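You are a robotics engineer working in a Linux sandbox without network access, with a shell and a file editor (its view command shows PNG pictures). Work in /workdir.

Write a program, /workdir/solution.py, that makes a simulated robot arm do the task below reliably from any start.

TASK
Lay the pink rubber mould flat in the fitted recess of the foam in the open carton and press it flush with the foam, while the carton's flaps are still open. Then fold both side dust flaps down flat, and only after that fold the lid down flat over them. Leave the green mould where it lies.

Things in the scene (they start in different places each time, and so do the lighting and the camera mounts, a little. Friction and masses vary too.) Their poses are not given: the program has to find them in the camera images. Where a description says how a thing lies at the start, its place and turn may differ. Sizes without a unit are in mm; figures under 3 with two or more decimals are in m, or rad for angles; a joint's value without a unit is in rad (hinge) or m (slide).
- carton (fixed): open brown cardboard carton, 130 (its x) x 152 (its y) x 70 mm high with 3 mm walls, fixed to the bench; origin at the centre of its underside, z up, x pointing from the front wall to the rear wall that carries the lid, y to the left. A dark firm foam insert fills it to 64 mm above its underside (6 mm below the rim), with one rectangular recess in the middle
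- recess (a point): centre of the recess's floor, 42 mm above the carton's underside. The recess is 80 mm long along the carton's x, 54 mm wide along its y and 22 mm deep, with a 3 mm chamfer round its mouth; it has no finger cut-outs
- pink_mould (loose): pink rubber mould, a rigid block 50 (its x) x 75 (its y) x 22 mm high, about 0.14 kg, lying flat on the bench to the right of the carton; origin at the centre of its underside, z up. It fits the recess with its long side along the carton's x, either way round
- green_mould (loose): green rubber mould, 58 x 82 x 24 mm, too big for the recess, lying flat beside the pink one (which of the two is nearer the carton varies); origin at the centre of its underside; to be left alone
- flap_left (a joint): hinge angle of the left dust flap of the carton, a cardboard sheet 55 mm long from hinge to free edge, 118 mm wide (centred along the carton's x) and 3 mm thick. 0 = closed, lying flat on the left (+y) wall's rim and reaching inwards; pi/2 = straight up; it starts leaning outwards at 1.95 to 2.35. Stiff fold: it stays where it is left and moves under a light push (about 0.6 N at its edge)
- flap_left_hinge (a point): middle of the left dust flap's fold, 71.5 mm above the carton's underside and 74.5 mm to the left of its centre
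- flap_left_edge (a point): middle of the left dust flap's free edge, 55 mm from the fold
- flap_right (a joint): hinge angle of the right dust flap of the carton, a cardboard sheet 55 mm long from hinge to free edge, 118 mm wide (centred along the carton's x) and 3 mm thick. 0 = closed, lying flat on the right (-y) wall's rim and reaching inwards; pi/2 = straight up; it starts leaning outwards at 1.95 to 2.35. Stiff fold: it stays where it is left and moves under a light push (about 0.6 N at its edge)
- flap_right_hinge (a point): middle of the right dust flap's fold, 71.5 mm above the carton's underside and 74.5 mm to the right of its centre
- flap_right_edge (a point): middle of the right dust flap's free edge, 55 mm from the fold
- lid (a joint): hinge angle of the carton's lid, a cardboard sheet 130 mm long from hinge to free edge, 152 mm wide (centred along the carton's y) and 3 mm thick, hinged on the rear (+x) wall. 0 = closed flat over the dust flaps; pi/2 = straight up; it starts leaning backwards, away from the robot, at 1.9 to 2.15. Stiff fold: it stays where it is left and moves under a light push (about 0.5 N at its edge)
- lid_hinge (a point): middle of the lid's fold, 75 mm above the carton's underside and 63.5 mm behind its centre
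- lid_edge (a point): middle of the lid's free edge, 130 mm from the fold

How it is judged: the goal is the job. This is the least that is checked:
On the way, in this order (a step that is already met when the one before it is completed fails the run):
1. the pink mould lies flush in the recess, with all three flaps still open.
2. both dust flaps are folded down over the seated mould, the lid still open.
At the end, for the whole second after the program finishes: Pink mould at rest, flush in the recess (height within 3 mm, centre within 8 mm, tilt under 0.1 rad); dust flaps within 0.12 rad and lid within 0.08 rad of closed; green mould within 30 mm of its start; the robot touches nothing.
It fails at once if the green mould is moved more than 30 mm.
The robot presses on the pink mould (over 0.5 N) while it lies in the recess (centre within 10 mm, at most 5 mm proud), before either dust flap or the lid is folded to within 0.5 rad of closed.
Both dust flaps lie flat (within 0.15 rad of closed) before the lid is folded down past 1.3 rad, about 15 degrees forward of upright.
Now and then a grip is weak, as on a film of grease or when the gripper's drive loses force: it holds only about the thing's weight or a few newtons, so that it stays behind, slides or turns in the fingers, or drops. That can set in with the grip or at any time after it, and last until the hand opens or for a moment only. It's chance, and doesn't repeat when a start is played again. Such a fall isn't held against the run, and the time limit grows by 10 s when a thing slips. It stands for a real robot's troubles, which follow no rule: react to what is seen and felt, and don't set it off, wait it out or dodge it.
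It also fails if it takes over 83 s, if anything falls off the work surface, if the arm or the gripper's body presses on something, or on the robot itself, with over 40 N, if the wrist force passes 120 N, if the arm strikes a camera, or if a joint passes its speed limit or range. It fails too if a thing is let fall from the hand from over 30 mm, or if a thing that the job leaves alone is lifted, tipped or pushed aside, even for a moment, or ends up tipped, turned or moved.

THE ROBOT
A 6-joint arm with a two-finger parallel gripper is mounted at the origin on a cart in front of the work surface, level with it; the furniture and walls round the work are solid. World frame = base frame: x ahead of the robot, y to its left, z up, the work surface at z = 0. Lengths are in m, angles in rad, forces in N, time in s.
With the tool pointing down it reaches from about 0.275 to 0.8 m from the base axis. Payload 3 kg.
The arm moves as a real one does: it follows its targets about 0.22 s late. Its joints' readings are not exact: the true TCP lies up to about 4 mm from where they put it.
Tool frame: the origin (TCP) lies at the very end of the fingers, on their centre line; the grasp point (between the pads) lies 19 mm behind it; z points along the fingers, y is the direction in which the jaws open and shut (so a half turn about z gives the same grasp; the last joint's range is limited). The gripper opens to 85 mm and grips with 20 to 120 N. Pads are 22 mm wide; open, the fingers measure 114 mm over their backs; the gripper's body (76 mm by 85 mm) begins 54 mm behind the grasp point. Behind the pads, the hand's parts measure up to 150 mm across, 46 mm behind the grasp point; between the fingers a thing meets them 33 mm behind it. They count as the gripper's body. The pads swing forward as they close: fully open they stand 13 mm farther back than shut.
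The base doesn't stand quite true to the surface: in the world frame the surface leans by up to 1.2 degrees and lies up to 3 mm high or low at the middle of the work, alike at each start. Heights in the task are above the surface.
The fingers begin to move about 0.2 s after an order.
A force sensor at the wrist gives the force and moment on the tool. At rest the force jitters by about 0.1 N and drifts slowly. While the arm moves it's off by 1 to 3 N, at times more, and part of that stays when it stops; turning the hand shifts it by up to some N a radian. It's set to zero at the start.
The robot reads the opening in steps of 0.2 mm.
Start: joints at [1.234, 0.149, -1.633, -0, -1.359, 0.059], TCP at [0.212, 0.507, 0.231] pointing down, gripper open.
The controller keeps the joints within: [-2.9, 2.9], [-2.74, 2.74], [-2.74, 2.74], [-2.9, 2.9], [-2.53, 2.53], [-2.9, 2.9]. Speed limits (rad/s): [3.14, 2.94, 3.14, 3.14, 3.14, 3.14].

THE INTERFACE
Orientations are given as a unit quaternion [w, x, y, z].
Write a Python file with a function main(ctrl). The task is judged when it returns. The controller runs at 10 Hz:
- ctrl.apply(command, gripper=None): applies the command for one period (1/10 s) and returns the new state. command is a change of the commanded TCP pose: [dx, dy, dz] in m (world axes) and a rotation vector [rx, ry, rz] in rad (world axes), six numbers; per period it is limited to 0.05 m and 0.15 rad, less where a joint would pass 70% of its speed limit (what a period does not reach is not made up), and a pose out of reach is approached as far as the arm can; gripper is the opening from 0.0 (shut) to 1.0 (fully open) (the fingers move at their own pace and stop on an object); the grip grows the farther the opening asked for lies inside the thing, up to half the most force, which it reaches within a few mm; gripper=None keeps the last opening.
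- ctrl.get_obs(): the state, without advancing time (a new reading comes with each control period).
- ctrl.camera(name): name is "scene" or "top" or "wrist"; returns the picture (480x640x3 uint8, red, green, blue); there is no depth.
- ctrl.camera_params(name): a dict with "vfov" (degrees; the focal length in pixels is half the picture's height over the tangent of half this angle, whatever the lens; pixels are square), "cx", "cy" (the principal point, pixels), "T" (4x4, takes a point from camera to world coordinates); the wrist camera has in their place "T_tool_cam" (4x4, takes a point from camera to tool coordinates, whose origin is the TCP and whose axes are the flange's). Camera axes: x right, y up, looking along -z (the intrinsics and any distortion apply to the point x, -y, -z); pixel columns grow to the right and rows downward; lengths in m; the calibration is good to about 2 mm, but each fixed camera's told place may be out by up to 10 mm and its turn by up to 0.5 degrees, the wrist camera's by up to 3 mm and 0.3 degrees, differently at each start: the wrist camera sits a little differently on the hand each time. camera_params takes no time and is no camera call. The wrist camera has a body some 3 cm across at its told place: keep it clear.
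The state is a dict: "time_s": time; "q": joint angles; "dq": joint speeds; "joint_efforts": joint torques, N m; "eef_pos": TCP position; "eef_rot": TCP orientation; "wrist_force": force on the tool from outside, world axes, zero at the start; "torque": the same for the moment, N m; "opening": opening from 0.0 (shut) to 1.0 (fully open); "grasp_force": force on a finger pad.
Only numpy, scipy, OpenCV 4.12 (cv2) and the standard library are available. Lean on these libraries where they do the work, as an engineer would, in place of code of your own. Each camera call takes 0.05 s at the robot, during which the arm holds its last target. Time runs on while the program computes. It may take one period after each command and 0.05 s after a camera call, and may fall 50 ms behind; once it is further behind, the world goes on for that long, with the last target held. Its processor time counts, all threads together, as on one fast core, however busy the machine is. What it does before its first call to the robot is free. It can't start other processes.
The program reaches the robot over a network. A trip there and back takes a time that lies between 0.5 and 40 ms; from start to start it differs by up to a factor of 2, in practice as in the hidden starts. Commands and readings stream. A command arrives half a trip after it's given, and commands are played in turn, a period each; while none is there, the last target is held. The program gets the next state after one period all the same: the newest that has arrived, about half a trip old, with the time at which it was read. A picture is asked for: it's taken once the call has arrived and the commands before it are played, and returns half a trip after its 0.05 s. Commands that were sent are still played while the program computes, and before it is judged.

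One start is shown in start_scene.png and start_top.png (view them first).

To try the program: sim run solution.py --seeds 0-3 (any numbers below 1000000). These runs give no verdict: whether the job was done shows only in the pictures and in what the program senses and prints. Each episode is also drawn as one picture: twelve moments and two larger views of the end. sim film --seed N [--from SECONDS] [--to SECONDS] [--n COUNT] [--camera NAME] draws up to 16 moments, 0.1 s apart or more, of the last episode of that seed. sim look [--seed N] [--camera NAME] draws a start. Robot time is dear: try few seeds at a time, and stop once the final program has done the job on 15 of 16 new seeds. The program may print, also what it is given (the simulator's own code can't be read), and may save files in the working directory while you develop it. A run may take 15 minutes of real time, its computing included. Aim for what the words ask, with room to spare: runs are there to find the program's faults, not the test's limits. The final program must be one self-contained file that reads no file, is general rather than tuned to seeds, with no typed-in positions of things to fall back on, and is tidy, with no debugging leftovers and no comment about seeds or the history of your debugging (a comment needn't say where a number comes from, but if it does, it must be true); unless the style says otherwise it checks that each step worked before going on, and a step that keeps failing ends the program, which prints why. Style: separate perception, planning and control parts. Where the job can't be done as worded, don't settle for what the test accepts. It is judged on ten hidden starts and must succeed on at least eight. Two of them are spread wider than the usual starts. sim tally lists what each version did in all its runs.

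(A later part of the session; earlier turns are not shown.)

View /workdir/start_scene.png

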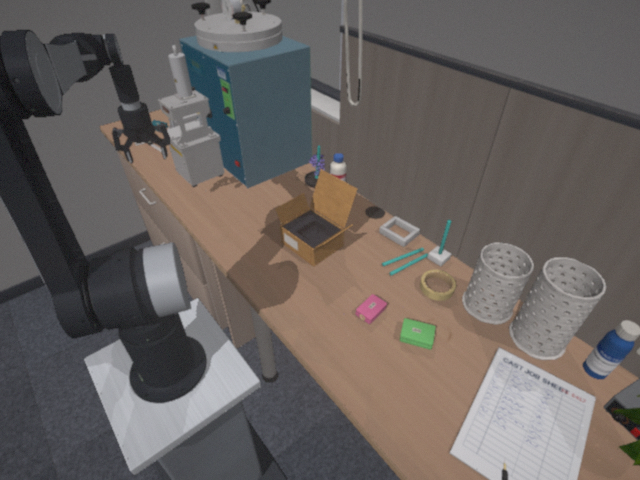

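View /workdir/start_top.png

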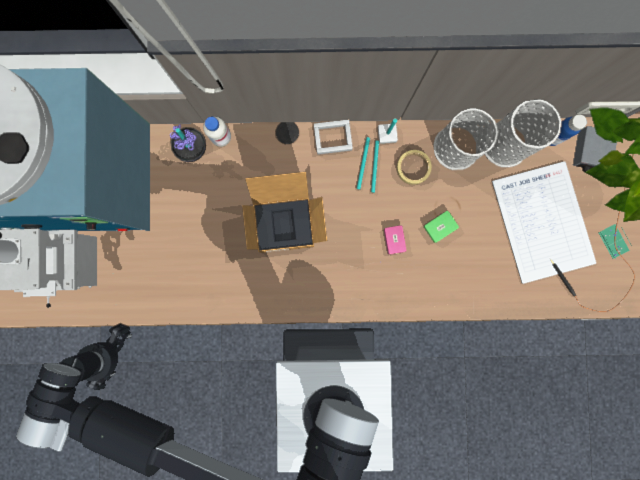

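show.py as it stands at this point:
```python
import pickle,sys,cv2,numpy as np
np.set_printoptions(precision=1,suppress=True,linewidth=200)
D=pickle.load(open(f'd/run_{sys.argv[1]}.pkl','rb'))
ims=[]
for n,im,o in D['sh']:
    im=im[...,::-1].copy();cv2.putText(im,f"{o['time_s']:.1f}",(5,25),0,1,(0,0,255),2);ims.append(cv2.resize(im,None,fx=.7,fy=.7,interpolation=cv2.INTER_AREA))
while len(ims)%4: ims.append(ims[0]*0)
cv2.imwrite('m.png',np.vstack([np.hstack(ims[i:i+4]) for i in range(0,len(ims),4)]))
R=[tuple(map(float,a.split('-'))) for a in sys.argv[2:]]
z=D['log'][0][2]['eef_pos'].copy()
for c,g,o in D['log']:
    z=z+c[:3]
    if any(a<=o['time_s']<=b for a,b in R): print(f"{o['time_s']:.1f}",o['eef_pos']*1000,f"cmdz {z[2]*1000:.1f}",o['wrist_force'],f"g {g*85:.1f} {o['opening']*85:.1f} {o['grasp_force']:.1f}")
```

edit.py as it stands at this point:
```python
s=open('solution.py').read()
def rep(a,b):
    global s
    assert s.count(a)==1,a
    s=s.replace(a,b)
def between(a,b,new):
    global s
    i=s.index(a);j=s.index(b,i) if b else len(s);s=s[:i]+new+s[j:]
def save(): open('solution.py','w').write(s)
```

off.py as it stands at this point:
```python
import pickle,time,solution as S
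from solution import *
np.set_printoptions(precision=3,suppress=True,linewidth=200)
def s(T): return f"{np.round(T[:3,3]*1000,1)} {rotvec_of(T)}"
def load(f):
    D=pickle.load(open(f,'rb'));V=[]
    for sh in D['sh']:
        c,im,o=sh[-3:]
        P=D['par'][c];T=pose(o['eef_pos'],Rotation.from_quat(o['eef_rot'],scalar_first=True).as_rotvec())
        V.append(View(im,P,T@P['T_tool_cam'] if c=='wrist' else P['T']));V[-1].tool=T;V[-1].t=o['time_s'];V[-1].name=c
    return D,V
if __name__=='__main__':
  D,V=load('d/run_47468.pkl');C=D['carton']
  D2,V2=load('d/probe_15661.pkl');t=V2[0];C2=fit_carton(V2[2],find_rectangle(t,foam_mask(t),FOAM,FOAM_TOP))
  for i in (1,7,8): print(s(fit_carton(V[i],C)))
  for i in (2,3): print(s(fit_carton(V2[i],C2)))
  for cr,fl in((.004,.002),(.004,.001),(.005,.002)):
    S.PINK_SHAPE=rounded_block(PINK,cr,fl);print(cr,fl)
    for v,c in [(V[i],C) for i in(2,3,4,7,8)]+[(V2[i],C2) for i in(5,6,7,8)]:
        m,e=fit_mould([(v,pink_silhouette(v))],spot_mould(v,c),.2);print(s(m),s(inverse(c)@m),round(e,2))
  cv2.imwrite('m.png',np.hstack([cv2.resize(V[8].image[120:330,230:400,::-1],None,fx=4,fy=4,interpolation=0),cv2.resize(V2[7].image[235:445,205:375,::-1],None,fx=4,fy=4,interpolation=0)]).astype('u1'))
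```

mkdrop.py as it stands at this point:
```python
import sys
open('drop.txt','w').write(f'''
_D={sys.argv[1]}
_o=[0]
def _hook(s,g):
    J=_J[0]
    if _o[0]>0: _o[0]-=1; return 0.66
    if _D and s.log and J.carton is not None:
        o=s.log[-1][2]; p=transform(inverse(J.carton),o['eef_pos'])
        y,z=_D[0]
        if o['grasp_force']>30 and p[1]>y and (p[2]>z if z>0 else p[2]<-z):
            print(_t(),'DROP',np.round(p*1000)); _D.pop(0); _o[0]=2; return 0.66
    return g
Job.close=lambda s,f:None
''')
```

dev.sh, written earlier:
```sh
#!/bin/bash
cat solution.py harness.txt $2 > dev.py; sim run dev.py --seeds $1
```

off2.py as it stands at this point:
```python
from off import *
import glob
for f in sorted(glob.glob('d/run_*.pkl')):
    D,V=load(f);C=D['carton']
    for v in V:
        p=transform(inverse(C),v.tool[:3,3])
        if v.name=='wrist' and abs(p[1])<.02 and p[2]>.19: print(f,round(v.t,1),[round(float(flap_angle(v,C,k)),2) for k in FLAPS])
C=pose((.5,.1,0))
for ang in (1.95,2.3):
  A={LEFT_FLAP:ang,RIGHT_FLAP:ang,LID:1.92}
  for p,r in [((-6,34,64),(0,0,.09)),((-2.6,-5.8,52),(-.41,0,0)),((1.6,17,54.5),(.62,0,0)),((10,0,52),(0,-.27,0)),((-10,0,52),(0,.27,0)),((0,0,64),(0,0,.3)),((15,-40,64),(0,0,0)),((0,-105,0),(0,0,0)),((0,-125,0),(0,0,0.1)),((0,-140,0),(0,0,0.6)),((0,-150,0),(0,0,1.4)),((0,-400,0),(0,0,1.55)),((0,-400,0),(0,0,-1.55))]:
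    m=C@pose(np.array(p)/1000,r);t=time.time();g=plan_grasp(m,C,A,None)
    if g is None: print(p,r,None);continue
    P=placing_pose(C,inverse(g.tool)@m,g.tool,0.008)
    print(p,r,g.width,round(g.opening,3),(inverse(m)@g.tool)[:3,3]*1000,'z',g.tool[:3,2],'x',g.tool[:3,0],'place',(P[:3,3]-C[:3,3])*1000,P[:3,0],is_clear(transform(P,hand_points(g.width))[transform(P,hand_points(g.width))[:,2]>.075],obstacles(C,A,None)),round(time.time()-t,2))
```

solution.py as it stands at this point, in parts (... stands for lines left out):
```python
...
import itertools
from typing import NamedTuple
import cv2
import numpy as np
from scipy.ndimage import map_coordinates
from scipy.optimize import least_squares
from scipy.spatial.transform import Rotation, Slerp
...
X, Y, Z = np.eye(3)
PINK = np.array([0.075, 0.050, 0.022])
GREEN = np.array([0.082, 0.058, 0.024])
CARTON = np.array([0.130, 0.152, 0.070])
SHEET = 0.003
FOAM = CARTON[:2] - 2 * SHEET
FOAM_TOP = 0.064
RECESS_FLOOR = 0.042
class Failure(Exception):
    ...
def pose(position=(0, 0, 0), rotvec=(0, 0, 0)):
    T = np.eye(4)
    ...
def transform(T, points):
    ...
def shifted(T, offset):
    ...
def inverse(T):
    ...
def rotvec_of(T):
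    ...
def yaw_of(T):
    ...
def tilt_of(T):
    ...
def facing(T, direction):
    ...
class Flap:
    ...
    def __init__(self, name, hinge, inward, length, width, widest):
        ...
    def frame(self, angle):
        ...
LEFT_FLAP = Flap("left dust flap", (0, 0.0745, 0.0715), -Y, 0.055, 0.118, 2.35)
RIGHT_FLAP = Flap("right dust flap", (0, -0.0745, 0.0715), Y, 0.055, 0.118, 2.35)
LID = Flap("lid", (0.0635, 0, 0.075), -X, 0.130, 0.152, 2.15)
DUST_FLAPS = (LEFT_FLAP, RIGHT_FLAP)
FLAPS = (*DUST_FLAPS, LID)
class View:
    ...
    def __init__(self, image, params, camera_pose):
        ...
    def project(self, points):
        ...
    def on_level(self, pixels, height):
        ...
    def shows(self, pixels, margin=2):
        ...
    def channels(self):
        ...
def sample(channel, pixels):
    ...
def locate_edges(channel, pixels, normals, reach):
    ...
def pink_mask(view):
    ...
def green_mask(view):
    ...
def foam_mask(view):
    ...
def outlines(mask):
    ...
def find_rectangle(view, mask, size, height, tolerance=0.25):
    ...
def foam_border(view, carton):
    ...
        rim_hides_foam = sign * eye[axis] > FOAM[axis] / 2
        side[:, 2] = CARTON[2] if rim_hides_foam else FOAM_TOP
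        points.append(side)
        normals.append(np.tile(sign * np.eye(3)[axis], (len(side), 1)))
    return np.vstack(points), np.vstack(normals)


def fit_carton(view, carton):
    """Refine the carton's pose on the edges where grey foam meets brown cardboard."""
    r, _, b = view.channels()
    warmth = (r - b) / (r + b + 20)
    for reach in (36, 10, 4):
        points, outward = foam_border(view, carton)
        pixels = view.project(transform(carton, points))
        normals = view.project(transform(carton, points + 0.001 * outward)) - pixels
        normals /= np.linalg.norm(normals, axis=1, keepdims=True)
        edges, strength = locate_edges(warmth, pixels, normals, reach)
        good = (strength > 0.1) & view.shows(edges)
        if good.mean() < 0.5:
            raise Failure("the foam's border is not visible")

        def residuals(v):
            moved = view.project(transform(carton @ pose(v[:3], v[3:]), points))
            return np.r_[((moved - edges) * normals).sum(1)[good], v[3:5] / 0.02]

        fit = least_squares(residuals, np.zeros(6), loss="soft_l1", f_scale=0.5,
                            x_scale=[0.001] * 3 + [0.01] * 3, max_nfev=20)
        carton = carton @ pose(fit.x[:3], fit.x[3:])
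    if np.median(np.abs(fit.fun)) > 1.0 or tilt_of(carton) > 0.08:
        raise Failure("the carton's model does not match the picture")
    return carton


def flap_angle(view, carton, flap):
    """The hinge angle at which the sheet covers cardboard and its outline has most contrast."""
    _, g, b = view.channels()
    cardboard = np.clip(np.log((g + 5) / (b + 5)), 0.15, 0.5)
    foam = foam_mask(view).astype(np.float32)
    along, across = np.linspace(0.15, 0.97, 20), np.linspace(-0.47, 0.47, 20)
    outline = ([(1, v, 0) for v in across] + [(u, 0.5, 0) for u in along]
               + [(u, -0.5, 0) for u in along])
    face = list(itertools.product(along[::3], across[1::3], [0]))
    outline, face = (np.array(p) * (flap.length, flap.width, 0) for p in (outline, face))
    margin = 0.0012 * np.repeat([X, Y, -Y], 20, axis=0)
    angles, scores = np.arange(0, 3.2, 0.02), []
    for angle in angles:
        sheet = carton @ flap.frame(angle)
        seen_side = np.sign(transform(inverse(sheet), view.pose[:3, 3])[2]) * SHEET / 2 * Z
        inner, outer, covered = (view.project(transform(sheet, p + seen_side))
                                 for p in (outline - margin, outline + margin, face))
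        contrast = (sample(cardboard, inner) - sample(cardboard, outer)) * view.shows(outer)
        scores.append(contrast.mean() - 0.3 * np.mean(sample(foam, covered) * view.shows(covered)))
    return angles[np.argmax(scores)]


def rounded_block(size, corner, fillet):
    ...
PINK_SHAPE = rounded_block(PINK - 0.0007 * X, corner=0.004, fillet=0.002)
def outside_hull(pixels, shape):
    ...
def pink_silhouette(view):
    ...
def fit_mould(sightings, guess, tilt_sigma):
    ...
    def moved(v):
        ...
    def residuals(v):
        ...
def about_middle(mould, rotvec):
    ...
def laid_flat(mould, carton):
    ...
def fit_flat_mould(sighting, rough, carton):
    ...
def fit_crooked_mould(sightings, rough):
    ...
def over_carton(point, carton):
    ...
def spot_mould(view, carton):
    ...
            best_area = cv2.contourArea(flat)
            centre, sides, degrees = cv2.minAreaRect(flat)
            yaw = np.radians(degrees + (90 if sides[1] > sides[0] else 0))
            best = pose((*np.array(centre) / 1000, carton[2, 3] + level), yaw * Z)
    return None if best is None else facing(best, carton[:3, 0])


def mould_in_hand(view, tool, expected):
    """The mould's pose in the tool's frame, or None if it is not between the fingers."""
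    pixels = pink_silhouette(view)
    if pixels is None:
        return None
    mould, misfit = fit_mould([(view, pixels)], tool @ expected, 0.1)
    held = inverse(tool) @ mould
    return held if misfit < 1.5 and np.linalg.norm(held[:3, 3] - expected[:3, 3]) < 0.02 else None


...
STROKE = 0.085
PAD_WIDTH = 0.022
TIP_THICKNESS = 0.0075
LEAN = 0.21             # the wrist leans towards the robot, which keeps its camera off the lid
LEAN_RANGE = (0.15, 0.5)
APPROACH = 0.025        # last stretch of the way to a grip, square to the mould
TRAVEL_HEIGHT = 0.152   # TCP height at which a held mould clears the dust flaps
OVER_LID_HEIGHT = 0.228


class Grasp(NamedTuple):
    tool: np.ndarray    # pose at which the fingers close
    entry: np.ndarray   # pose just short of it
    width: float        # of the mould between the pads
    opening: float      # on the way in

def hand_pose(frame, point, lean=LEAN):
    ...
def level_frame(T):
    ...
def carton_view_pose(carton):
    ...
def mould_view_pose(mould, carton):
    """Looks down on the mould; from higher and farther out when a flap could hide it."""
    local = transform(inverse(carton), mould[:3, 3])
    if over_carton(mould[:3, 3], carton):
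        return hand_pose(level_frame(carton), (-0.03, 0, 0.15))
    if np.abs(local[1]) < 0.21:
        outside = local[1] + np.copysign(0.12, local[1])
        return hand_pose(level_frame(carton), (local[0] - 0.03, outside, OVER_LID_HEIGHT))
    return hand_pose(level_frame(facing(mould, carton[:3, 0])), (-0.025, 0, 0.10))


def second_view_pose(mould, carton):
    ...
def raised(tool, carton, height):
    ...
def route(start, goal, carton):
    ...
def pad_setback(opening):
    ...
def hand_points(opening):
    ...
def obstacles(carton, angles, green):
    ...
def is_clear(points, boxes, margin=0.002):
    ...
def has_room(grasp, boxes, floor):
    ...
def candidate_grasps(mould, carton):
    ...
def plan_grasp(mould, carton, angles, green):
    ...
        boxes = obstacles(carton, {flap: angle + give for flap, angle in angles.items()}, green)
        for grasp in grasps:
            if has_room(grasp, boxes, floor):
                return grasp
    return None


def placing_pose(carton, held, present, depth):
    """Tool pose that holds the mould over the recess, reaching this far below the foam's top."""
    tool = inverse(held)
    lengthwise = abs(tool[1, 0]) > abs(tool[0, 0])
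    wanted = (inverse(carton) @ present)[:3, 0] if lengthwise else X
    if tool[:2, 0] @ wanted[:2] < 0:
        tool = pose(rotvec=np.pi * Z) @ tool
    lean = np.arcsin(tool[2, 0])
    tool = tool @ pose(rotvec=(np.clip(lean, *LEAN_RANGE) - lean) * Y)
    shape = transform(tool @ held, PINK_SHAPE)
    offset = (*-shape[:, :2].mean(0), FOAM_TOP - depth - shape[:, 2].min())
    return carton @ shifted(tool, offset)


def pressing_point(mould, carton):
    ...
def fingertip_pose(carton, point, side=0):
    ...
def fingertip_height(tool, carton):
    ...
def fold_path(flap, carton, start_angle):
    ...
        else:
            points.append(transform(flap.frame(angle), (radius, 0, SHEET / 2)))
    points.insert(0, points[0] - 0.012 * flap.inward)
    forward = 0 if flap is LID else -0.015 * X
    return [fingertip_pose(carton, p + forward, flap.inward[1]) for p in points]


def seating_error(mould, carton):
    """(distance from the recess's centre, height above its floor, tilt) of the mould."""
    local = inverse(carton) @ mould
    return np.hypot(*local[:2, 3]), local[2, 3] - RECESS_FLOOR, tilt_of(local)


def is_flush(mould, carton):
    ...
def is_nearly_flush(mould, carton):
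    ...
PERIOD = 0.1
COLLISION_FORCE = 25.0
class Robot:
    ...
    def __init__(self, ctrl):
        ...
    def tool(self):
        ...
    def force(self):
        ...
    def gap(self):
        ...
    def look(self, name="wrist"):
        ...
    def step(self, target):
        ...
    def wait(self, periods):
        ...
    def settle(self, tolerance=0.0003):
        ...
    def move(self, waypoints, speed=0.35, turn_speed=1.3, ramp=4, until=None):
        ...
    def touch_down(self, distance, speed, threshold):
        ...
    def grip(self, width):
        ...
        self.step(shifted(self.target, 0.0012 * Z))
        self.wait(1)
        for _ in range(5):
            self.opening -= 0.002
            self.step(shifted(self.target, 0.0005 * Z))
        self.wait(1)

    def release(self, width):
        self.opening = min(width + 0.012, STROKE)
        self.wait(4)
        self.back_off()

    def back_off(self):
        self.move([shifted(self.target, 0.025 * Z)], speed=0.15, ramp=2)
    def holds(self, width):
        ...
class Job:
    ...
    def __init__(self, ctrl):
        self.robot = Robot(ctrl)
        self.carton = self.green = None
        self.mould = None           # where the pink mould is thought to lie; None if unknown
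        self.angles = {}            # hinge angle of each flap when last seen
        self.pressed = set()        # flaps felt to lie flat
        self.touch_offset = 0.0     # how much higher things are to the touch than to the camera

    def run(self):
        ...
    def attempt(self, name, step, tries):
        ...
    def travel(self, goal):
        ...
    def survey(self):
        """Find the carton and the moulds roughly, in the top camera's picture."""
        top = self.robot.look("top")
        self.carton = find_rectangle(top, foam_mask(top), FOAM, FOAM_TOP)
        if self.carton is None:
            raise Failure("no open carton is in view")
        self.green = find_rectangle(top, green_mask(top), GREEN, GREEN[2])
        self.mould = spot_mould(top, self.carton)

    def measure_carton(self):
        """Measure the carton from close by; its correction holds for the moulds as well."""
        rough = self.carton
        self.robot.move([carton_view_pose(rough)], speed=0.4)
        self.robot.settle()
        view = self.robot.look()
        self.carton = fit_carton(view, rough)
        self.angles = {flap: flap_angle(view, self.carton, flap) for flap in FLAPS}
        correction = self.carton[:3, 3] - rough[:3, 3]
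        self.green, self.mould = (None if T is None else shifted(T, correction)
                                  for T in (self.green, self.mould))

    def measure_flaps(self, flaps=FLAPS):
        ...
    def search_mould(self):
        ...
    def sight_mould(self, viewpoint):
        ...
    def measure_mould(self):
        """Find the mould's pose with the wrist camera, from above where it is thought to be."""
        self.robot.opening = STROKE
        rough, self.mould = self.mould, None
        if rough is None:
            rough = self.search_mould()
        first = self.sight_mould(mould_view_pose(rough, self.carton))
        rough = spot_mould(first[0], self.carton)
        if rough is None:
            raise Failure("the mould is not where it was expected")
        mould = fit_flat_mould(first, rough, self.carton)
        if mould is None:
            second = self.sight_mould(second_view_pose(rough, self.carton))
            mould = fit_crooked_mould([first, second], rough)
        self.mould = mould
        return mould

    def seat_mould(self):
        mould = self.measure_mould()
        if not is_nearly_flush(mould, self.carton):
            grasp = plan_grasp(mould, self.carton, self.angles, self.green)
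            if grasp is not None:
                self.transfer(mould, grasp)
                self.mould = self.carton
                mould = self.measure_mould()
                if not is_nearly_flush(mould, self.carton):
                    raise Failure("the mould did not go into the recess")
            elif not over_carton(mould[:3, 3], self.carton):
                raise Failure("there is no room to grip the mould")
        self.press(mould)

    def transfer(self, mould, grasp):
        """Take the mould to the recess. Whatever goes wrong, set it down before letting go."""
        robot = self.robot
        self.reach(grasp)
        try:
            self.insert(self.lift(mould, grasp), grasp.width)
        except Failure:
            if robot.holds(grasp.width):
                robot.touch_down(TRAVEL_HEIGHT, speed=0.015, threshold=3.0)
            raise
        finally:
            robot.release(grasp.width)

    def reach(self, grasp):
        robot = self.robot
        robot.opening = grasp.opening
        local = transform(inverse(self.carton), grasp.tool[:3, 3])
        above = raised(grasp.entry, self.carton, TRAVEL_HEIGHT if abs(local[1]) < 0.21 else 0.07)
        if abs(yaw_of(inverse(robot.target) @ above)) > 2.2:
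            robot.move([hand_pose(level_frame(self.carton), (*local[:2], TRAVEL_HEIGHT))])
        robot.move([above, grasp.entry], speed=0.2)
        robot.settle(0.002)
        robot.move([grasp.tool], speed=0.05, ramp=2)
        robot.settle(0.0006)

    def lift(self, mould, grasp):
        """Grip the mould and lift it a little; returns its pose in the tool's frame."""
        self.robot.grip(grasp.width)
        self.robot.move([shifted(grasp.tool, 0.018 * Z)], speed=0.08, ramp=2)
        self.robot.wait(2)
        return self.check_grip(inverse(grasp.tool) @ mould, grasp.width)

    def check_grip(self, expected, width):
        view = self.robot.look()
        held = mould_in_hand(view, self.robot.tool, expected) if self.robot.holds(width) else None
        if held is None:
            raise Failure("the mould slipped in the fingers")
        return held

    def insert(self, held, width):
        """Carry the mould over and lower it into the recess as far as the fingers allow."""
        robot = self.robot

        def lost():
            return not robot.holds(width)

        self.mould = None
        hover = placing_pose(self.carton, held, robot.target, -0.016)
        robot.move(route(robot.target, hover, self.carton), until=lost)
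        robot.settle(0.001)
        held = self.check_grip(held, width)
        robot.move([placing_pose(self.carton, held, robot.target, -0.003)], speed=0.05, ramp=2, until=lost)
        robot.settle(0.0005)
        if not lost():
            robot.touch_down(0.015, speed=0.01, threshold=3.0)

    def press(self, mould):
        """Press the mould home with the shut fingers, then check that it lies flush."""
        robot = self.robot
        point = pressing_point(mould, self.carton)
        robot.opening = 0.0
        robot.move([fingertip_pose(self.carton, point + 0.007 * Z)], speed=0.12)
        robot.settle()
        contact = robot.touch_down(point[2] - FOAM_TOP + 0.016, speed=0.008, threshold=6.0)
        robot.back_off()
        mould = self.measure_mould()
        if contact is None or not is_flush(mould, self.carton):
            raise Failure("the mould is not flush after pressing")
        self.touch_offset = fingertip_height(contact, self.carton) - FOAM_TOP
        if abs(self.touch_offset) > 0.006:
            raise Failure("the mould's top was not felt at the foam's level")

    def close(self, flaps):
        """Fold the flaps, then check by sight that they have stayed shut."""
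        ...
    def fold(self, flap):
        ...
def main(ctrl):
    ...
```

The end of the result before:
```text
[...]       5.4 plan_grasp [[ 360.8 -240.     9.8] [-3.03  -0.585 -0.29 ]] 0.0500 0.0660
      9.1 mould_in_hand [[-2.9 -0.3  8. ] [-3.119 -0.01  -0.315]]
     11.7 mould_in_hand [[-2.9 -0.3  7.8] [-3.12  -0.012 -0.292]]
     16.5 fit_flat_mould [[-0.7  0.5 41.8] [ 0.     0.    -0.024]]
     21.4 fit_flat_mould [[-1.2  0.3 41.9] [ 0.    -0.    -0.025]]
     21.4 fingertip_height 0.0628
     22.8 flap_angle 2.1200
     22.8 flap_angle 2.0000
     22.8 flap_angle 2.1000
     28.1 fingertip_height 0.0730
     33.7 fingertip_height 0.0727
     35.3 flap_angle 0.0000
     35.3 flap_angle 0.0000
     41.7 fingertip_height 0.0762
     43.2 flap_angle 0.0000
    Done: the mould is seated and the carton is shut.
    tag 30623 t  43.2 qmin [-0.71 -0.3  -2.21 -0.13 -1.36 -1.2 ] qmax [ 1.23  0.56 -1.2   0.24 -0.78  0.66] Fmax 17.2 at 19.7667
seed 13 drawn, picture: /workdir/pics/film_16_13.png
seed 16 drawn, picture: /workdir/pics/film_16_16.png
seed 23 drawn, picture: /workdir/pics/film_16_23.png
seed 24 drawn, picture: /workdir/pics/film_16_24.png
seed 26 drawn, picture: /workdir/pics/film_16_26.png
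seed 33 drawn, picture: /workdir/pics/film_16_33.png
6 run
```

```bash
cd /workdir; python3 show.py 73080 11.6-14.6 27.5-30.5;  python3 -c "
import cv2;cv2.imwrite('m2.png',cv2.imread('m.png')[:1344])"; sim film --seed 26 --from 12.4 --to 15.4 --n 16 --camera wrist
```

View /workdir/m2.png

```text
11.7 [422.8  69.4  88.5] cmdz 86.6 [ 0.1 -0.1 -1.2] g 69.0 72.3 69.4
11.8 [422.5  69.6  87.9] cmdz 86.6 [ 0.2  0.2 -1.5] g 69.0 72.3 69.4
11.9 [422.2  69.8  87.4] cmdz 84.4 [ 0.1 -0.1 -1.6] g 69.0 72.3 69.4
12.1 [422.3  69.8  86.9] cmdz 80.0 [-0.2  0.  -1.8] g 69.0 72.3 69.4
12.2 [422.3  69.8  85.2] cmdz 75.7 [-0.4  0.3 -1.5] g 69.0 72.3 69.4
12.2 [422.2  69.9  82. ] cmdz 73.5 [-0.6  0.  -1.2] g 69.0 72.3 69.4
12.3 [421.9  69.9  78.3] cmdz 73.5 [ 0.1  0.4 -1.6] g 69.0 72.3 69.4
12.4 [421.7  70.   75.7] cmdz 73.5 [-0.1  0.1 -1.3] g 69.0 72.3 69.4
12.6 [421.7  70.   74.6] cmdz 73.5 [ 0.3 -0.2 -1.3] g 69.0 72.3 69.4
12.7 [421.9  70.1  74.3] cmdz 73.5 [-0.2 -0.1 -1.3] g 69.0 72.3 69.4
12.8 [421.9  70.   74.3] cmdz 72.5 [ 0.   0.2 -1.2] g 69.0 72.3 69.4
12.8 [422.  70.  74.] cmdz 71.5 [-0.1 -0.  -1.3] g 69.0 72.3 69.4
12.9 [422.   70.   73.4] cmdz 70.5 [-0.3 -0.  -1.3] g 69.0 72.3 69.4
13.1 [421.9  69.9  72.4] cmdz 69.5 [ 0.1  0.1 -1.3] g 69.0 72.3 69.4
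13.2 [421.9  69.8  71.5] cmdz 68.5 [ 0.2  0.3 -1.3] g 69.0 72.3 69.4
13.2 [421.9  69.7  70.5] cmdz 67.5 [ 0.2  0.4 -1.4] g 69.0 72.3 69.4
13.3 [422.   69.6  69.7] cmdz 66.5 [-0.5 -2.   6. ] g 69.0 72.3 70.3
13.4 [422.1  69.5  69.2] cmdz 70.5 [-1.7 -5.4 15. ] g 69.0 72.5 71.3
13.6 [422.1  69.5  69.2] cmdz 70.5 [-1.7 -6.1 17.2] g 85.0 72.5 71.5
13.7 [422.1  69.5  69.1] cmdz 70.5 [-1.7 -6.1 17. ] g 85.0 72.5 71.5
13.8 [422.   69.6  69. ] cmdz 70.5 [-0.1  0.9  0.3] g 85.0 79.2 0.0
13.8 [422.   69.6  69. ] cmdz 70.5 [-0.1  0.   0. ] g 85.0 85.0 0.0
13.9 [422.   69.6  69. ] cmdz 76.7 [-0.1  0.2 -0. ] g 85.0 85.0 0.0
14.1 [421.3  69.7  69.3] cmdz 89.2 [ 0.   0.3 -0.6] g 85.0 85.0 0.0
14.2 [418.8  70.   72.9] cmdz 95.5 [ 0.1  0.4 -0.5] g 85.0 85.0 0.0
14.2 [417.6  70.7  80.8] cmdz 104.1 [ 0.2  1.5 -1.2] g 85.0 85.0 0.0
14.3 [419.8  71.3  90.8] cmdz 121.5 [ 0.6  0.6 -0.5] g 85.0 85.0 0.0
14.4 [420.9  70.6 101.5] cmdz 147.5 [-1.1 -0.5  0.6] g 85.0 85.0 0.0
14.6 [421.1  70.4 116.6] cmdz 154.9 [-0.8 -0.3 -1. ] g 85.0 85.0 0.0
27.6 [420.   70.5  90.5] cmdz 89.0 [-0.1  0.1 -1.4] g 69.0 72.0 76.5
27.8 [420.   70.4  89.9] cmdz 86.8 [-0.   0.3 -1.4] g 69.0 72.0 76.5
27.9 [420.   70.5  89.4] cmdz 82.4 [ 0.2  0.1 -1.4] g 69.0 72.0 76.5
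28.0 [420.1  70.9  87.7] cmdz 77.9 [ 0.1 -0.2 -1.2] g 69.0 72.0 76.5
28.1 [420.2  71.5  84.5] cmdz 75.7 [ 0.7 -0.5 -0.8] g 69.0 72.0 76.5
28.2 [420.1  72.1  81. ] cmdz 75.7 [ 0.4 -0.1 -1.2] g 69.0 72.0 76.5
28.3 [420.1  72.4  78.6] cmdz 75.7 [-0.1  0.4 -1.5] g 69.0 72.0 76.5
28.4 [420.3  71.7  77.5] cmdz 75.7 [-0.2  0.5 -1.3] g 69.0 72.0 76.5
28.5 [420.4  71.1  77.1] cmdz 75.7 [-0.1  0.6 -1.6] g 69.0 72.0 76.5
28.6 [420.1  70.9  76.7] cmdz 75.7 [ 0.1  0.5 -1.4] g 69.0 72.0 76.5
28.7 [420.1  70.6  76.5] cmdz 74.7 [ 0.1  0.3 -1.3] g 69.0 72.0 76.5
28.8 [420.1  70.5  76.3] cmdz 73.7 [-0.1  0.3 -1.3] g 69.0 72.0 76.5
28.9 [420.   70.5  75.6] cmdz 72.7 [ 0.1  0.  -1.4] g 69.0 72.0 76.5
29.0 [419.9  70.5  74.7] cmdz 71.7 [ 0.   0.  -1.3] g 69.0 72.0 76.5
29.1 [419.8  70.6  73.6] cmdz 70.7 [-0.2 -0.1 -1.7] g 69.0 72.0 76.5
29.2 [419.7  70.7  72.6] cmdz 69.7 [ 0.3 -0.  -1.7] g 69.0 72.0 76.5
29.3 [419.7  70.8  71.8] cmdz 68.7 [-0.9  1.9  4. ] g 69.0 72.0 77.2
29.4 [419.7  70.8  71.4] cmdz 72.7 [-1.5  5.9 18.9] g 69.0 72.0 78.9
29.5 [419.7  70.8  71.3] cmdz 72.7 [-1.4  6.5 20.4] g 85.0 72.0 79.1
29.6 [419.7  70.9  71.3] cmdz 72.7 [-1.5  6.5 20.5] g 85.0 72.0 79.1
29.7 [419.6  70.8  71.2] cmdz 72.7 [-0.  -0.3  0.6] g 85.0 78.7 0.0
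29.8 [419.6  70.8  71.1] cmdz 72.7 [-0.3 -0.1 -0.1] g 85.0 85.0 0.0
29.9 [419.6  70.8  71.2] cmdz 79.0 [-0.3  0.1  0. ] g 85.0 85.0 0.0
30.0 [419.4  70.6  71.5] cmdz 91.5 [-0.1  0.1 -0.1] g 85.0 85.0 0.0
30.1 [418.   68.9  75.8] cmdz 97.7 [0.4 0.1 0.1] g 85.0 85.0 0.0
30.2 [416.5  68.1  83.5] cmdz 106.4 [-0.  -0.6 -0.9] g 85.0 85.0 0.0
30.3 [418.1  69.   93.1] cmdz 123.7 [-0.   1.  -0.7] g 85.0 85.0 0.0
30.4 [419.1  69.6 103.7] cmdz 149.6 [ 0.   0.4 -1.1] g 85.0 85.0 0.0
30.5 [419.4  69.6 118.9] cmdz 154.9 [-0.2 -0.  -0.2] g 85.0 85.0 0.0
picture: /workdir/pics/part_0_26.png
```

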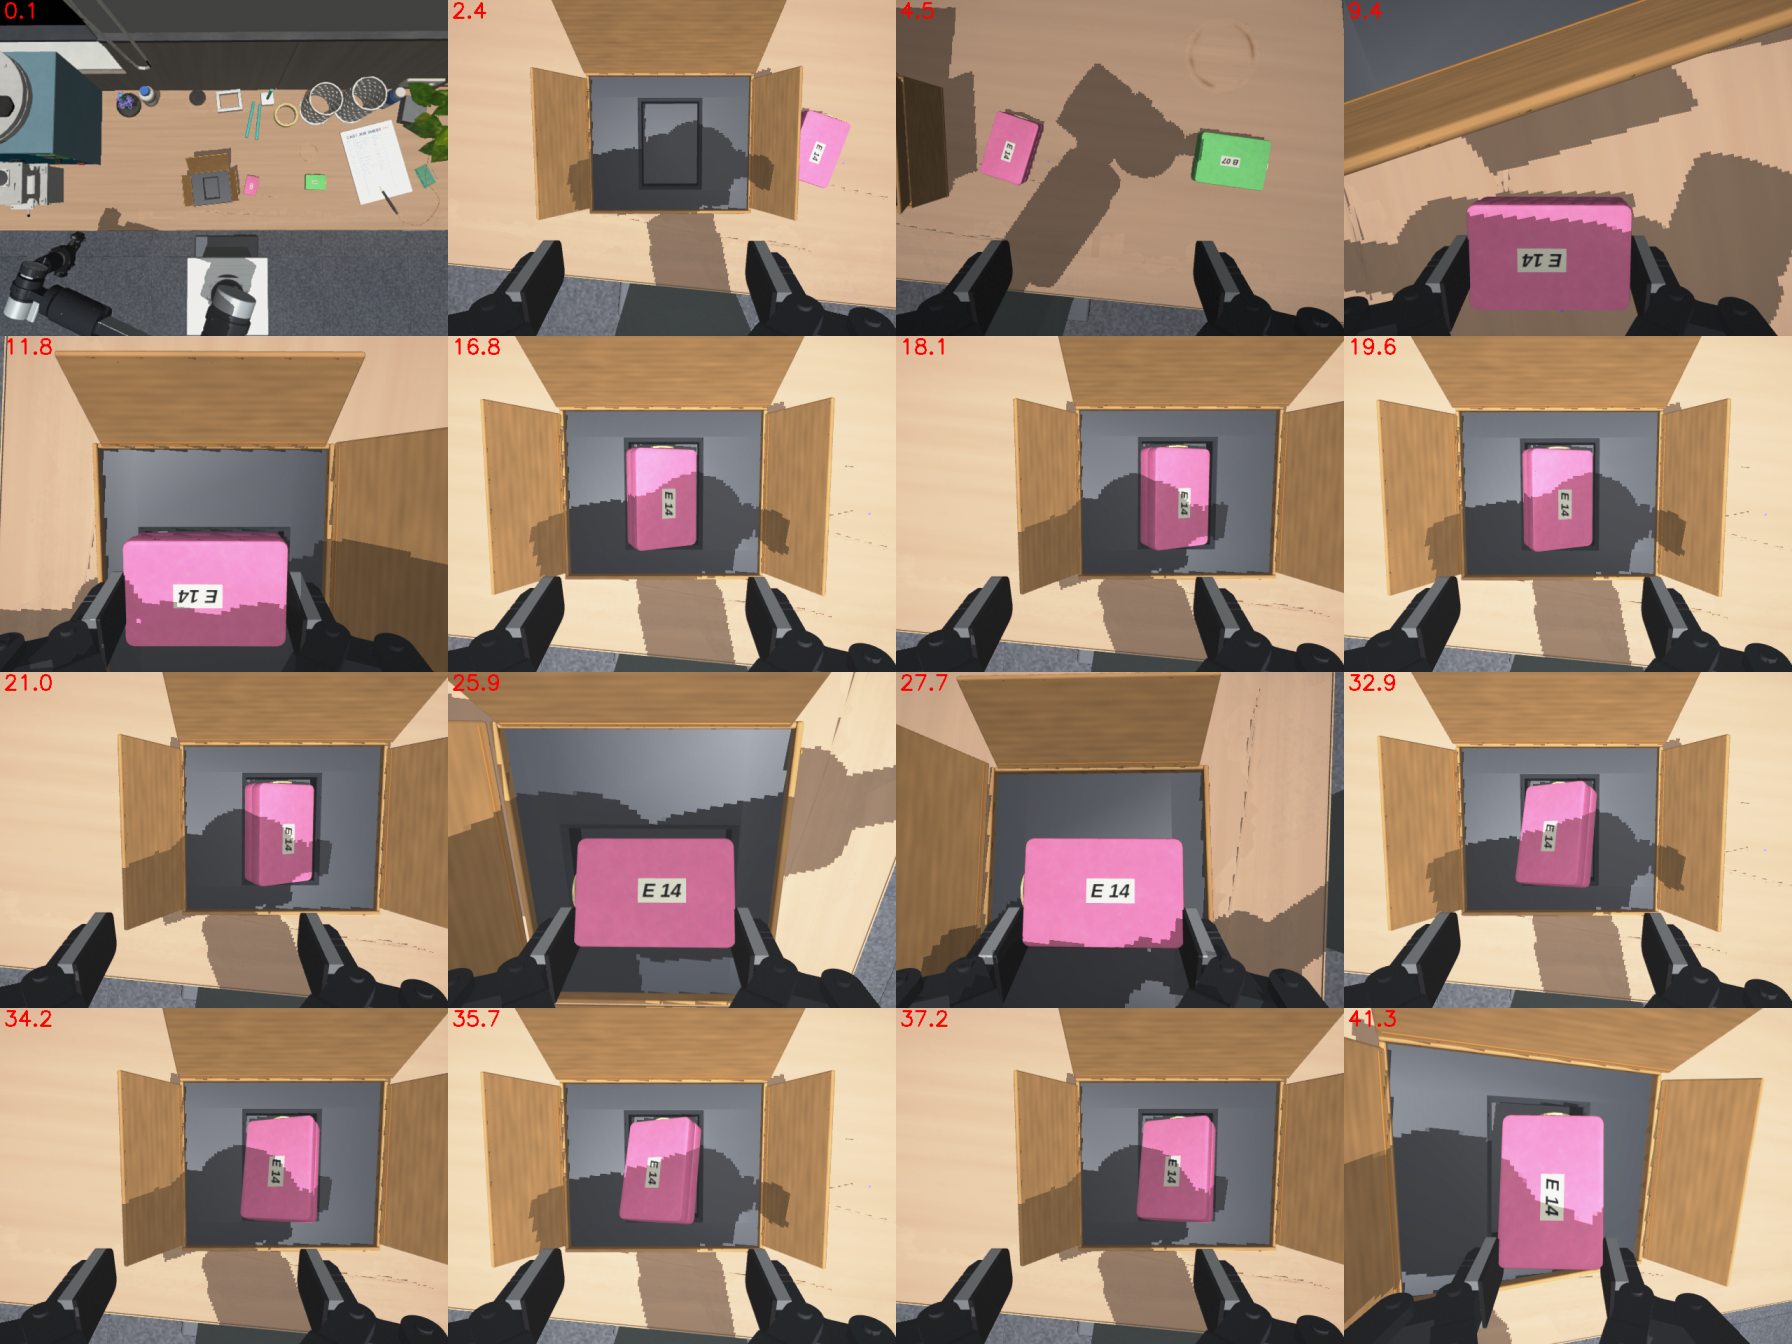

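```bash
cd /workdir; python3 - <<'E'
from edit import *
between("def fit_carton(","def flap_angle(",'''def fit_carton(view, carton, reaches=(36, 10, 4), tilt_sigma=0.02):
    """Refine the carton's pose on the edges where grey foam meets brown cardboard."""
    r, _, b = view.channels()
    warmth = (r - b) / (r + b + 20)
    near_mould = cv2.dilate(pink_mask(view), np.ones((9, 9), np.uint8))
    for reach in reaches:
        points, outward = foam_border(view, carton)
        pixels = view.project(transform(carton, points))
        normals = view.project(transform(carton, points + 0.001 * outward)) - pixels
        normals /= np.linalg.norm(normals, axis=1, keepdims=True)
        edges, strength = locate_edges(warmth, pixels, normals, reach)
        good = (strength > 0.1) & view.shows(edges) & (sample(near_mould, edges) == 0)
        if np.sum(good.reshape(4, -1).mean(axis=1) > 0.25) < 3:
            raise Failure("the foam's border is not visible")

        def residuals(v):
            moved = view.project(transform(carton @ pose(v[:3], v[3:]), points))
            return np.r_[((moved - edges) * normals).sum(1)[good], v[3:5] / tilt_sigma]

        fit = least_squares(residuals, np.zeros(6), loss="soft_l1", f_scale=0.5,
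                            x_scale=[0.001] * 3 + [0.01] * 3, max_nfev=20)
        carton = carton @ pose(fit.x[:3], fit.x[3:])
    if np.median(np.abs(fit.fun)) > 1.0 or tilt_of(carton) > 0.08:
        raise Failure("the carton's model does not match the picture")
    return carton


def refit_carton(view, carton):
    """The carton as seen past the held mould, so that the camera's errors are the same for both."""
    try:
        seen = fit_carton(view, carton, reaches=(20, 8, 4), tilt_sigma=0.0005)
    except Failure:
        return carton
    return seen if np.linalg.norm(seen[:3, 3] - carton[:3, 3]) < 0.009 else carton


''')
save()
E
cat > off6.py <<'E'
from off import *
import glob,sys
for f in sorted(glob.glob('d/run_*.pkl')):
    D,V=load(f);C=D['carton']
    for v,sh in zip(V,D['sh']):
        p=transform(inverse(C),v.tool[:3,3])
        if sh[2]['grasp_force']>20 and abs(p[1])<.03: print(f,round(v.t,1),'L' if sh[2]['opening']>.7 else ' ',s(inverse(C)@refit_carton(v,C)))
E
python3 off6.py
```

```text
d/run_20019.pkl 18.1   [-0.5  0.6 -0.5] [0.    0.    0.001]
d/run_23592.pkl 19.6 L [ 0.5 -1.7  0.5] [-0.  0.  0.]
d/run_23592.pkl 21.4 L [-0.4 -0.7 -1.2] [-0.  0.  0.]
d/run_30623.pkl 11.7   [-0.2  0.4 -0.3] [-0.  0.  0.]
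d/run_32039.pkl 11.8   [ 0.2  0.7 -0.4] [0.    0.    0.001]
d/run_47468.pkl 18.1   [-0.  -0.3 -0.2] [0.    0.    0.001]
d/run_49479.pkl 12.5   [ 0.3  0.6 -0. ] [ 0.    -0.     0.001]
d/run_73080.pkl 11.8 L [ 3.2 -5.1 -0.4] [-0.  0.  0.]
d/run_73080.pkl 25.9 L [5.8 3.1 2.2] [-0.001 -0.     0.001]
d/run_73080.pkl 27.7 L [ 6.4  3.3 -0.5] [-0.    -0.     0.002]
d/run_73080.pkl 41.3   [1.1 0.3 1.6] [-0. -0. -0.]
d/run_73080.pkl 43.2   [ 0.1  0.2 -1.4] [-0.     0.     0.002]
d/run_84617.pkl 11.8   [-0.2  0.2 -0.7] [-0.     0.     0.001]
d/run_85923.pkl 20.1 L [-0.7  1.1 -1.1] [ 0.    -0.     0.002]
```

```bash
cd /workdir; python3 - <<'E'
from edit import *
rep("carton[:3, 3]) < 0.009 else carton","carton[:3, 3]) < 0.012 else carton")
rep('''def mould_in_hand(view, tool, expected):
    """The mould's pose in the tool's frame, or None if it is not between the fingers."""''','''def mould_at_hand(view, tool, expected):
    """The mould's pose in the tool's frame, or None if it is not seen near the expected one."""''')
rep("        self.mould = None           # where the pink mould is thought to lie; None if unknown\n",
"        self.guess = None           # roughly where the pink mould lies; None if unknown\n        self.mould = None           # its measured pose; None once it may have moved\n")
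rep("self.mould = spot_mould(top, self.carton)","self.guess = spot_mould(top, self.carton)")
rep("self.green, self.mould = (None","self.green, self.guess = (None");rep("in (self.green, self.mould))","in (self.green, self.guess))")
rep("rough, self.mould = self.mould, None","rough, self.guess = self.guess, None")
rep("        self.mould = mould\n        return mould\n","        self.mould = self.guess = mould\n        return mould\n")
between("    def seat_mould","    def press(",'''    def seat_mould(self):
        mould = self.measure_mould() if self.mould is None else self.mould
        self.mould = None
        if not is_nearly_flush(mould, self.carton):
            grasp = plan_grasp(mould, self.carton, self.angles, self.green)
            if grasp is not None:
                self.transfer(mould, grasp)
                mould = self.measure_mould()
                if not is_nearly_flush(mould, self.carton):
                    raise Failure("the mould did not go into the recess")
            elif not over_carton(mould[:3, 3], self.carton):
                raise Failure("there is no room to grip the mould")
        self.press(mould)

    def transfer(self, mould, grasp):
        """Take the mould to the recess. Whatever goes wrong, set it down before letting go."""
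        robot = self.robot
        try:
            planned = inverse(grasp.tool) @ mould
            self.reach(mould, grasp)
            self.insert(self.lift(planned, grasp.width), grasp.width)
        except Failure:
            if robot.holds(grasp.width):
                robot.touch_down(TRAVEL_HEIGHT, speed=0.015, threshold=3.0)
            raise
        finally:
            robot.release(grasp.opening)

    def reach(self, mould, grasp):
        """Bring the open fingers round the mould, correcting by a last look on the way in."""
        robot = self.robot
        robot.opening = grasp.opening
        robot.move(way_to_grasp(robot.target, grasp, self.carton), speed=0.2)
        robot.settle(0.0006)
        view = robot.look()
        seen = mould_at_hand(view, robot.tool, inverse(robot.tool) @ mould)
        error = np.zeros(3) if seen is None else (robot.tool @ seen - mould)[:3, 3]
        across = grasp.tool[:3, 1] * np.clip(error @ grasp.tool[:3, 1], -0.007, 0.007)
        robot.move([shifted(T, across) for T in (grasp.entry, grasp.tool)], speed=0.05, ramp=2)
        robot.settle(0.0006)

    def lift(self, planned, width):
        """Grip the mould and lift it a little; returns its pose in the tool's frame."""
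        robot = self.robot
        robot.grip(width)
        robot.move([shifted(robot.target, 0.014 * Z)], speed=0.08, ramp=2)
        robot.wait(2)
        return self.check_grip(robot.look(), planned, width)

    def check_grip(self, view, expected, width):
        held = mould_at_hand(view, self.robot.tool, expected) if self.robot.holds(width) else None
        if held is None:
            raise Failure("the mould slipped in the fingers")
        return held

    def insert(self, held, width):
        """Carry the mould over and lower it into the recess as far as the fingers allow."""
        robot = self.robot

        def lost():
            return not robot.holds(width)

        self.guess = None
        hover = placing_pose(self.carton, held, robot.target, -0.016)
        robot.move(route(robot.target, hover, self.carton), until=lost)
        robot.settle(0.0006)
        view = robot.look()
        held = self.check_grip(view, held, width)
        carton = self.guess = refit_carton(view, self.carton)
        robot.move([placing_pose(carton, held, robot.target, -0.003)], speed=0.05, ramp=2, until=lost)
        robot.settle(0.0005)
        for _ in range(3):
            unloaded = robot.force
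            if lost() or robot.touch_down(0.015, speed=0.01, threshold=3.0) is None:
                return
            sideways = (robot.force - unloaded) * (1, 1, 0)
            if depth_in_foam(robot.tool @ held, carton) > 0.004 or np.linalg.norm(sideways) < 1.0:
                return
            # Stopped on the chamfer, which pushes the mould towards the recess's middle.
            robot.move([shifted(robot.target, 0.002 * sideways / np.linalg.norm(sideways))], ramp=1)
            robot.wait(4)

''')
rep('''        point = pressing_point(mould, self.carton)
''','''        self.mould = None
        point = pressing_point(mould, self.carton)
''')
rep('''    def release(self, width):
        self.opening = min(width + 0.012, STROKE)''','''    def release(self, opening):
        self.opening = opening''')
rep("def placing_pose(",'''def way_to_grasp(start, grasp, carton):
    """Waypoints to the grasp's entry, turning the hand the way its wrist allows."""
    local = transform(inverse(carton), grasp.tool[:3, 3])
    above = raised(grasp.entry, carton, TRAVEL_HEIGHT if abs(local[1]) < NEAR_CARTON else 0.07)
    if abs(yaw_of(inverse(start) @ above)) > 2.2:
        return [hand_pose(level_frame(carton), (*local[:2], TRAVEL_HEIGHT)), above, grasp.entry]
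    return [above, grasp.entry]


def placing_pose(''')
rep("np.abs(local[1]) < 0.21:","abs(local[1]) < NEAR_CARTON:")
rep("OVER_LID_HEIGHT = 0.228\n","OVER_LID_HEIGHT = 0.228\nNEAR_CARTON = 0.21      # sideways distance within which a flap may be in the hand's way\n")
rep("def seating_error(",'''def depth_in_foam(mould, carton):
    return FOAM_TOP - transform(inverse(carton) @ mould, PINK_SHAPE)[:, 2].min()


def seating_error(''')
save()
E
sed -i "s/'mould_in_hand'/'mould_at_hand','refit_carton','depth_in_foam'/" harness.txt
./dev.sh 26,14,9 | cut -c1-170; python3 mkdrop.py "[(-.12,.14)]"; ./dev.sh 4 drop.txt; python3 mkdrop.py "[(-.33,.13),(-.15,.13)]"; ./dev.sh 7 drop.txt
```

```text
seed 26: ran (46.68 s, 0.73 s of it while the program computed)
  peaks (forces smoothed over 0.04 s; joint_speed as a share of its limit): {'wrist_N': 29.85, 'joint_speed': 0.51}
  printed:
      2.4 fit_carton [[419.6  63.4   2.9] [0.007 0.02  0.107]]
      2.4 flap_angle 2.2000
      2.4 flap_angle 2.0600
      2.4 flap_angle 2.0000
      4.7 fit_flat_mould [[  -6.  -157.3    0.5] [-0.    -0.    -0.316]]
      4.7 plan_grasp [[430.9 -91.7   4.2] [-2.321 -1.875 -0.226]] 0.0750 0.0850
      7.5 mould_at_hand [[-13.1   3.6  26. ] [2.093 2.108 0.238]]
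      9.9 mould_at_hand [[-7.9 -1.5  2.2] [2.099 2.106 0.238]]
     12.5 mould_at_hand [[-7.8 -1.5  2.1] [2.1   2.106 0.236]]
     12.5 fit_carton [[423.3  58.7   2.4] [0.007 0.02  0.107]]
     12.5 refit_carton [[423.3  58.7   2.4] [0.007 0.02  0.107]]
     15.5 depth_in_foam 0.0110
     19.0 fit_flat_mould [[ 0.2  1.4 41.2] [-0.  0. -0.]]
     24.1 fit_flat_mould [[-0.3  1.3 41.3] [0.    0.    0.001]]
     24.1 fingertip_height 0.0622
     25.4 flap_angle 2.2000
     25.4 flap_angle 2.0600
     25.4 flap_angle 2.0000
     30.5 fingertip_height 0.0726
     35.8 fingertip_height 0.0732
     37.4 flap_angle 0.0000
     37.4 flap_angle 0.0000
     43.8 fingertip_height 0.0761
     45.4 flap_angle 0.0000
    Done: the mould is seated and the carton is shut.
    tag 73080 t  45.4 qmin [-0.5  -0.49 -2.38 -0.1  -1.36 -1.94] qmax [ 1.23  0.21 -1.63  0.27 -0.79  0.53] Fmax 29.8 at 22.2667
seed 14: ran (44.4 s, 0.67 s of it while the program computed)
  peaks (forces smoothed over 0.04 s; joint_speed as a share of its limit): {'wrist_N': 24.92, 'joint_speed': 0.48}
  printed:
      2.5 fit_carton [[477.8 128.2   1.6] [-0.001  0.019  0.184]]
      2.5 flap_angle 2.2800
      2.5 flap_angle 2.1600
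      2.5 flap_angle 2.0400
      5.3 fit_flat_mould [[ -42.5 -222.3   -1.7] [ 0.    -0.    -1.089]]
      5.3 plan_grasp [[477.2 -98.6   8.4] [ 2.724 -1.322  0.263]] 0.0500 0.0660
      6.6 mould_at_hand [[-9.1  2.  33.2] [-3.121 -0.001 -0.351]]
      9.1 mould_at_hand [[-1.8 -0.   7.4] [3.118 0.001 0.353]]
     12.3 mould_at_hand [[-1.5  0.   7. ] [ 3.117 -0.001  0.344]]
     12.3 fit_carton [[477.8 128.4   1.7] [-0.001  0.019  0.185]]
     12.3 refit_carton [[477.8 128.4   1.7] [-0.001  0.019  0.185]]
     14.8 depth_in_foam 0.0094
     16.9 fit_flat_mould [[-0.5  1.8 41.6] [-0.    -0.    -0.005]]
     21.8 fit_flat_mould [[-1.1  1.7 41.6] [-0.    -0.    -0.005]]
     21.8 fingertip_height 0.0627
     23.1 flap_angle 2.3000
     23.1 flap_angle 2.1400
     23.1 flap_angle 2.0200
     28.2 fingertip_height 0.0731
     33.6 fingertip_height 0.0727
     35.2 flap_angle 0.0000
     35.2 flap_angle 0.0000
     41.6 fingertip_height 0.0761
     43.0 flap_angle 0.0000
    Done: the mould is seated and the carton is shut.
    tag 72902 t  43.0 qmin [-0.09 -0.26 -2.2  -0.25 -1.36 -0.22] qmax [ 1.23  0.32 -1.53  0.05 -0.72  1.05] Fmax 24.8 at 20.15
seed 9: ran (45.6 s, 0.57 s of it while the program computed)
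  peaks (forces smoothed over 0.04 s; joint_speed as a share of its limit): {'wrist_N': 26.93, 'joint_speed': 0.46}
  printed:
      2.5 fit_carton [[513.5 179.2   2.2] [-0.     0.015  0.143]]
      2.5 flap_angle 2.3200
      2.5 flap_angle 2.3800
      2.5 flap_angle 2.1200
      5.5 fit_flat_mould [[   9.9 -245.2   -2.4] [ 0.   -0.   -1.24]]
      5.5 plan_grasp [[558.6 -62.7   7.4] [ 2.572 -1.569  0.253]] 0.0500 0.0660
      7.0 mould_at_hand [[-8.6  0.4 32.6] [-3.122  0.001 -0.339]]
      9.5 mould_at_hand [[-2.8  0.9  8.1] [3.124 0.    0.32 ]]
     12.8 mould_at_hand [[-2.7  0.9  7.9] [-3.126 -0.002 -0.305]]
     12.8 fit_carton [[513.1 179.7   1.7] [-0.     0.015  0.144]]
     12.8 refit_carton [[513.1 179.7   1.7] [-0.     0.015  0.144]]
     15.5 depth_in_foam 0.0108
     17.6 fit_flat_mould [[-0.2  1.1 40.4] [ 0.    -0.    -0.007]]
     22.7 fit_flat_mould [[-0.7  0.9 40.6] [-0.    -0.    -0.008]]
     22.7 fingertip_height 0.0616
     24.0 flap_angle 2.3200
     24.0 flap_angle 2.3800
     24.0 flap_angle 2.1000
     29.2 fingertip_height 0.0728
     34.8 fingertip_height 0.0727
     36.3 flap_angle 0.0000
     36.3 flap_angle 0.0000
     42.7 fingertip_height 0.0763
     44.3 flap_angle 0.0000
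    Done: the mould is seated and the carton is shut.
    tag 87223 t  44.3 qmin [ 0.04 -0.12 -2.08 -0.27 -1.36 -0.01] qmax [ 1.23  0.43 -1.38  0.   -0.8   1.33] Fmax 22.9 at 8.8417
seed 9 drawn, picture: /workdir/pics/film_19_9.png
seed 14 drawn, picture: /workdir/pics/film_19_14.png
seed 26 drawn, picture: /workdir/pics/film_19_26.png
3 run
seed 4: ran (35.21 s, 0.48 s of it while the program computed)
  peaks (forces smoothed over 0.04 s; joint_speed as a share of its limit): {'wrist_N': 28.82, 'joint_speed': 0.6}
  printed:
      2.3 fit_carton [[504.1 218.7  -0.3] [-0.005  0.019 -0.202]]
      2.3 flap_angle 2.3000
      2.3 flap_angle 2.3600
      2.3 flap_angle 2.0400
      5.1 fit_flat_mould [[ 137.1 -436.7   -3.8] [ 0.    -0.    -0.368]]
      5.1 plan_grasp [[ 551.3 -237.     4.3] [ 2.938 -0.86   0.282]] 0.0500 0.0660
      6.5 mould_at_hand [[-8.1  0.8 32. ] [ 3.117 -0.003  0.345]]
      9.0 mould_at_hand [[-1.9 -0.6  7.3] [ 3.117 -0.006  0.353]]
     10.9 DROP [   3. -100.  159.]
    seating the mould: the mould slipped in the fingers
     14.1 fit_flat_mould None
     15.2 fit_crooked_mould [[-2.9 -4.9 52.4] [-0.411 -0.011 -0.002]]
     15.2 plan_grasp [[499.9 207.6  58.2] [-2.414 -1.969 -0.032]] 0.0750 0.0850
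     17.8 mould_at_hand [[-5.6 -0.4 30.3] [1.954 1.941 0.502]]
     20.3 mould_at_hand [[ 4.8 -1.   8.8] [1.959 1.957 0.499]]
     22.1 mould_at_hand [[ 5.  -1.1  8.8] [1.968 1.963 0.489]]
     22.1 fit_carton [[504.  217.8  -1.7] [-0.005  0.019 -0.202]]
     22.1 refit_carton [[504.  217.8  -1.7] [-0.005  0.019 -0.202]]
     24.3 depth_in_foam 0.0076
     27.7 fit_flat_mould [[-0.6 -0.6 40.5] [ 0.    -0.    -0.016]]
     32.4 fit_flat_mould [[-0.9 -1.  40.4] [ 0.    -0.    -0.006]]
     32.4 fingertip_height 0.0642
     33.8 flap_angle 2.3000
     33.8 flap_angle 2.3600
     33.8 flap_angle 2.0200
    Done: the mould is seated and the carton is shut.
    tag 23592 t  33.8 qmin [-0.32 -0.18 -2.1  -0.18 -1.36 -1.52] qmax [ 1.23  0.39 -1.63  0.57 -0.7   0.89] Fmax 25.3 at 20.5167
seed 4 drawn, picture: /workdir/pics/film_20_4.png
1 run
seed 7: ran (36.05 s, 0.43 s of it while the program computed)
  peaks (forces smoothed over 0.04 s; joint_speed as a share of its limit): {'wrist_N': 26.45, 'joint_speed': 0.51}
  printed:
      2.5 fit_carton [[486.4  99.    2.4] [-0.    0.02 -0.13]]
      2.5 flap_angle 2.1600
      2.5 flap_angle 2.1800
      2.5 flap_angle 2.0600
      5.3 fit_flat_mould [[ -15.  -423.    -2.1] [-0.    -0.    -0.958]]
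      5.3 plan_grasp [[ 417.  -319.     9.2] [ 2.58  -1.558  0.244]] 0.0500 0.0660
      6.6 mould_at_hand [[-10.2   0.5  33.9] [-3.097  0.001 -0.457]]
      9.1 mould_at_hand [[-3.3 -1.7  8.8] [-3.116 -0.015 -0.219]]
     10.3 DROP [  -8. -301.  157.]
    seating the mould: the mould slipped in the fingers
     14.0 fit_flat_mould [[ -12.6 -155.6   -6.8] [ 0.    -0.    -0.259]]
     14.0 plan_grasp [[454.3 -51.8  -2. ] [-2.496 -1.67  -0.238]] 0.0750 0.0850
     16.7 mould_at_hand [[-10.6   3.4  19.1] [2.137 2.105 0.192]]
     19.2 mould_at_hand [[-5.1 -0.8 -4.9] [2.115 2.084 0.208]]
     20.2 DROP [  -8. -142.  155.]
     21.7 mould_at_hand [[-5.1 -0.7 -5.1] [2.112 2.077 0.214]]
     21.7 fit_carton [[487.1  96.1   1.8] [-0.    0.02 -0.13]]
     21.7 refit_carton [[487.1  96.1   1.8] [-0.    0.02 -0.13]]
     23.8 depth_in_foam 0.0035
     24.8 depth_in_foam 0.0044
     28.2 fit_flat_mould [[-2.5 -1.3 40.5] [-0. -0. -0.]]
     33.3 fit_flat_mould [[-2.4 -1.2 40.9] [ 0.    -0.    -0.001]]
     33.3 fingertip_height 0.0617
     34.6 flap_angle 2.1600
     34.6 flap_angle 2.1800
     34.6 flap_angle 2.0800
    Done: the mould is seated and the carton is shut.
    tag 97153 t  34.6 qmin [-0.52 -0.31 -2.16 -0.19 -1.36 -1.6 ] qmax [ 1.23  0.23 -1.63  0.27 -0.69  0.71] Fmax 26.7 at 31.6
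seed 7 drawn, picture: /workdir/pics/film_21_7.png
1 run
```

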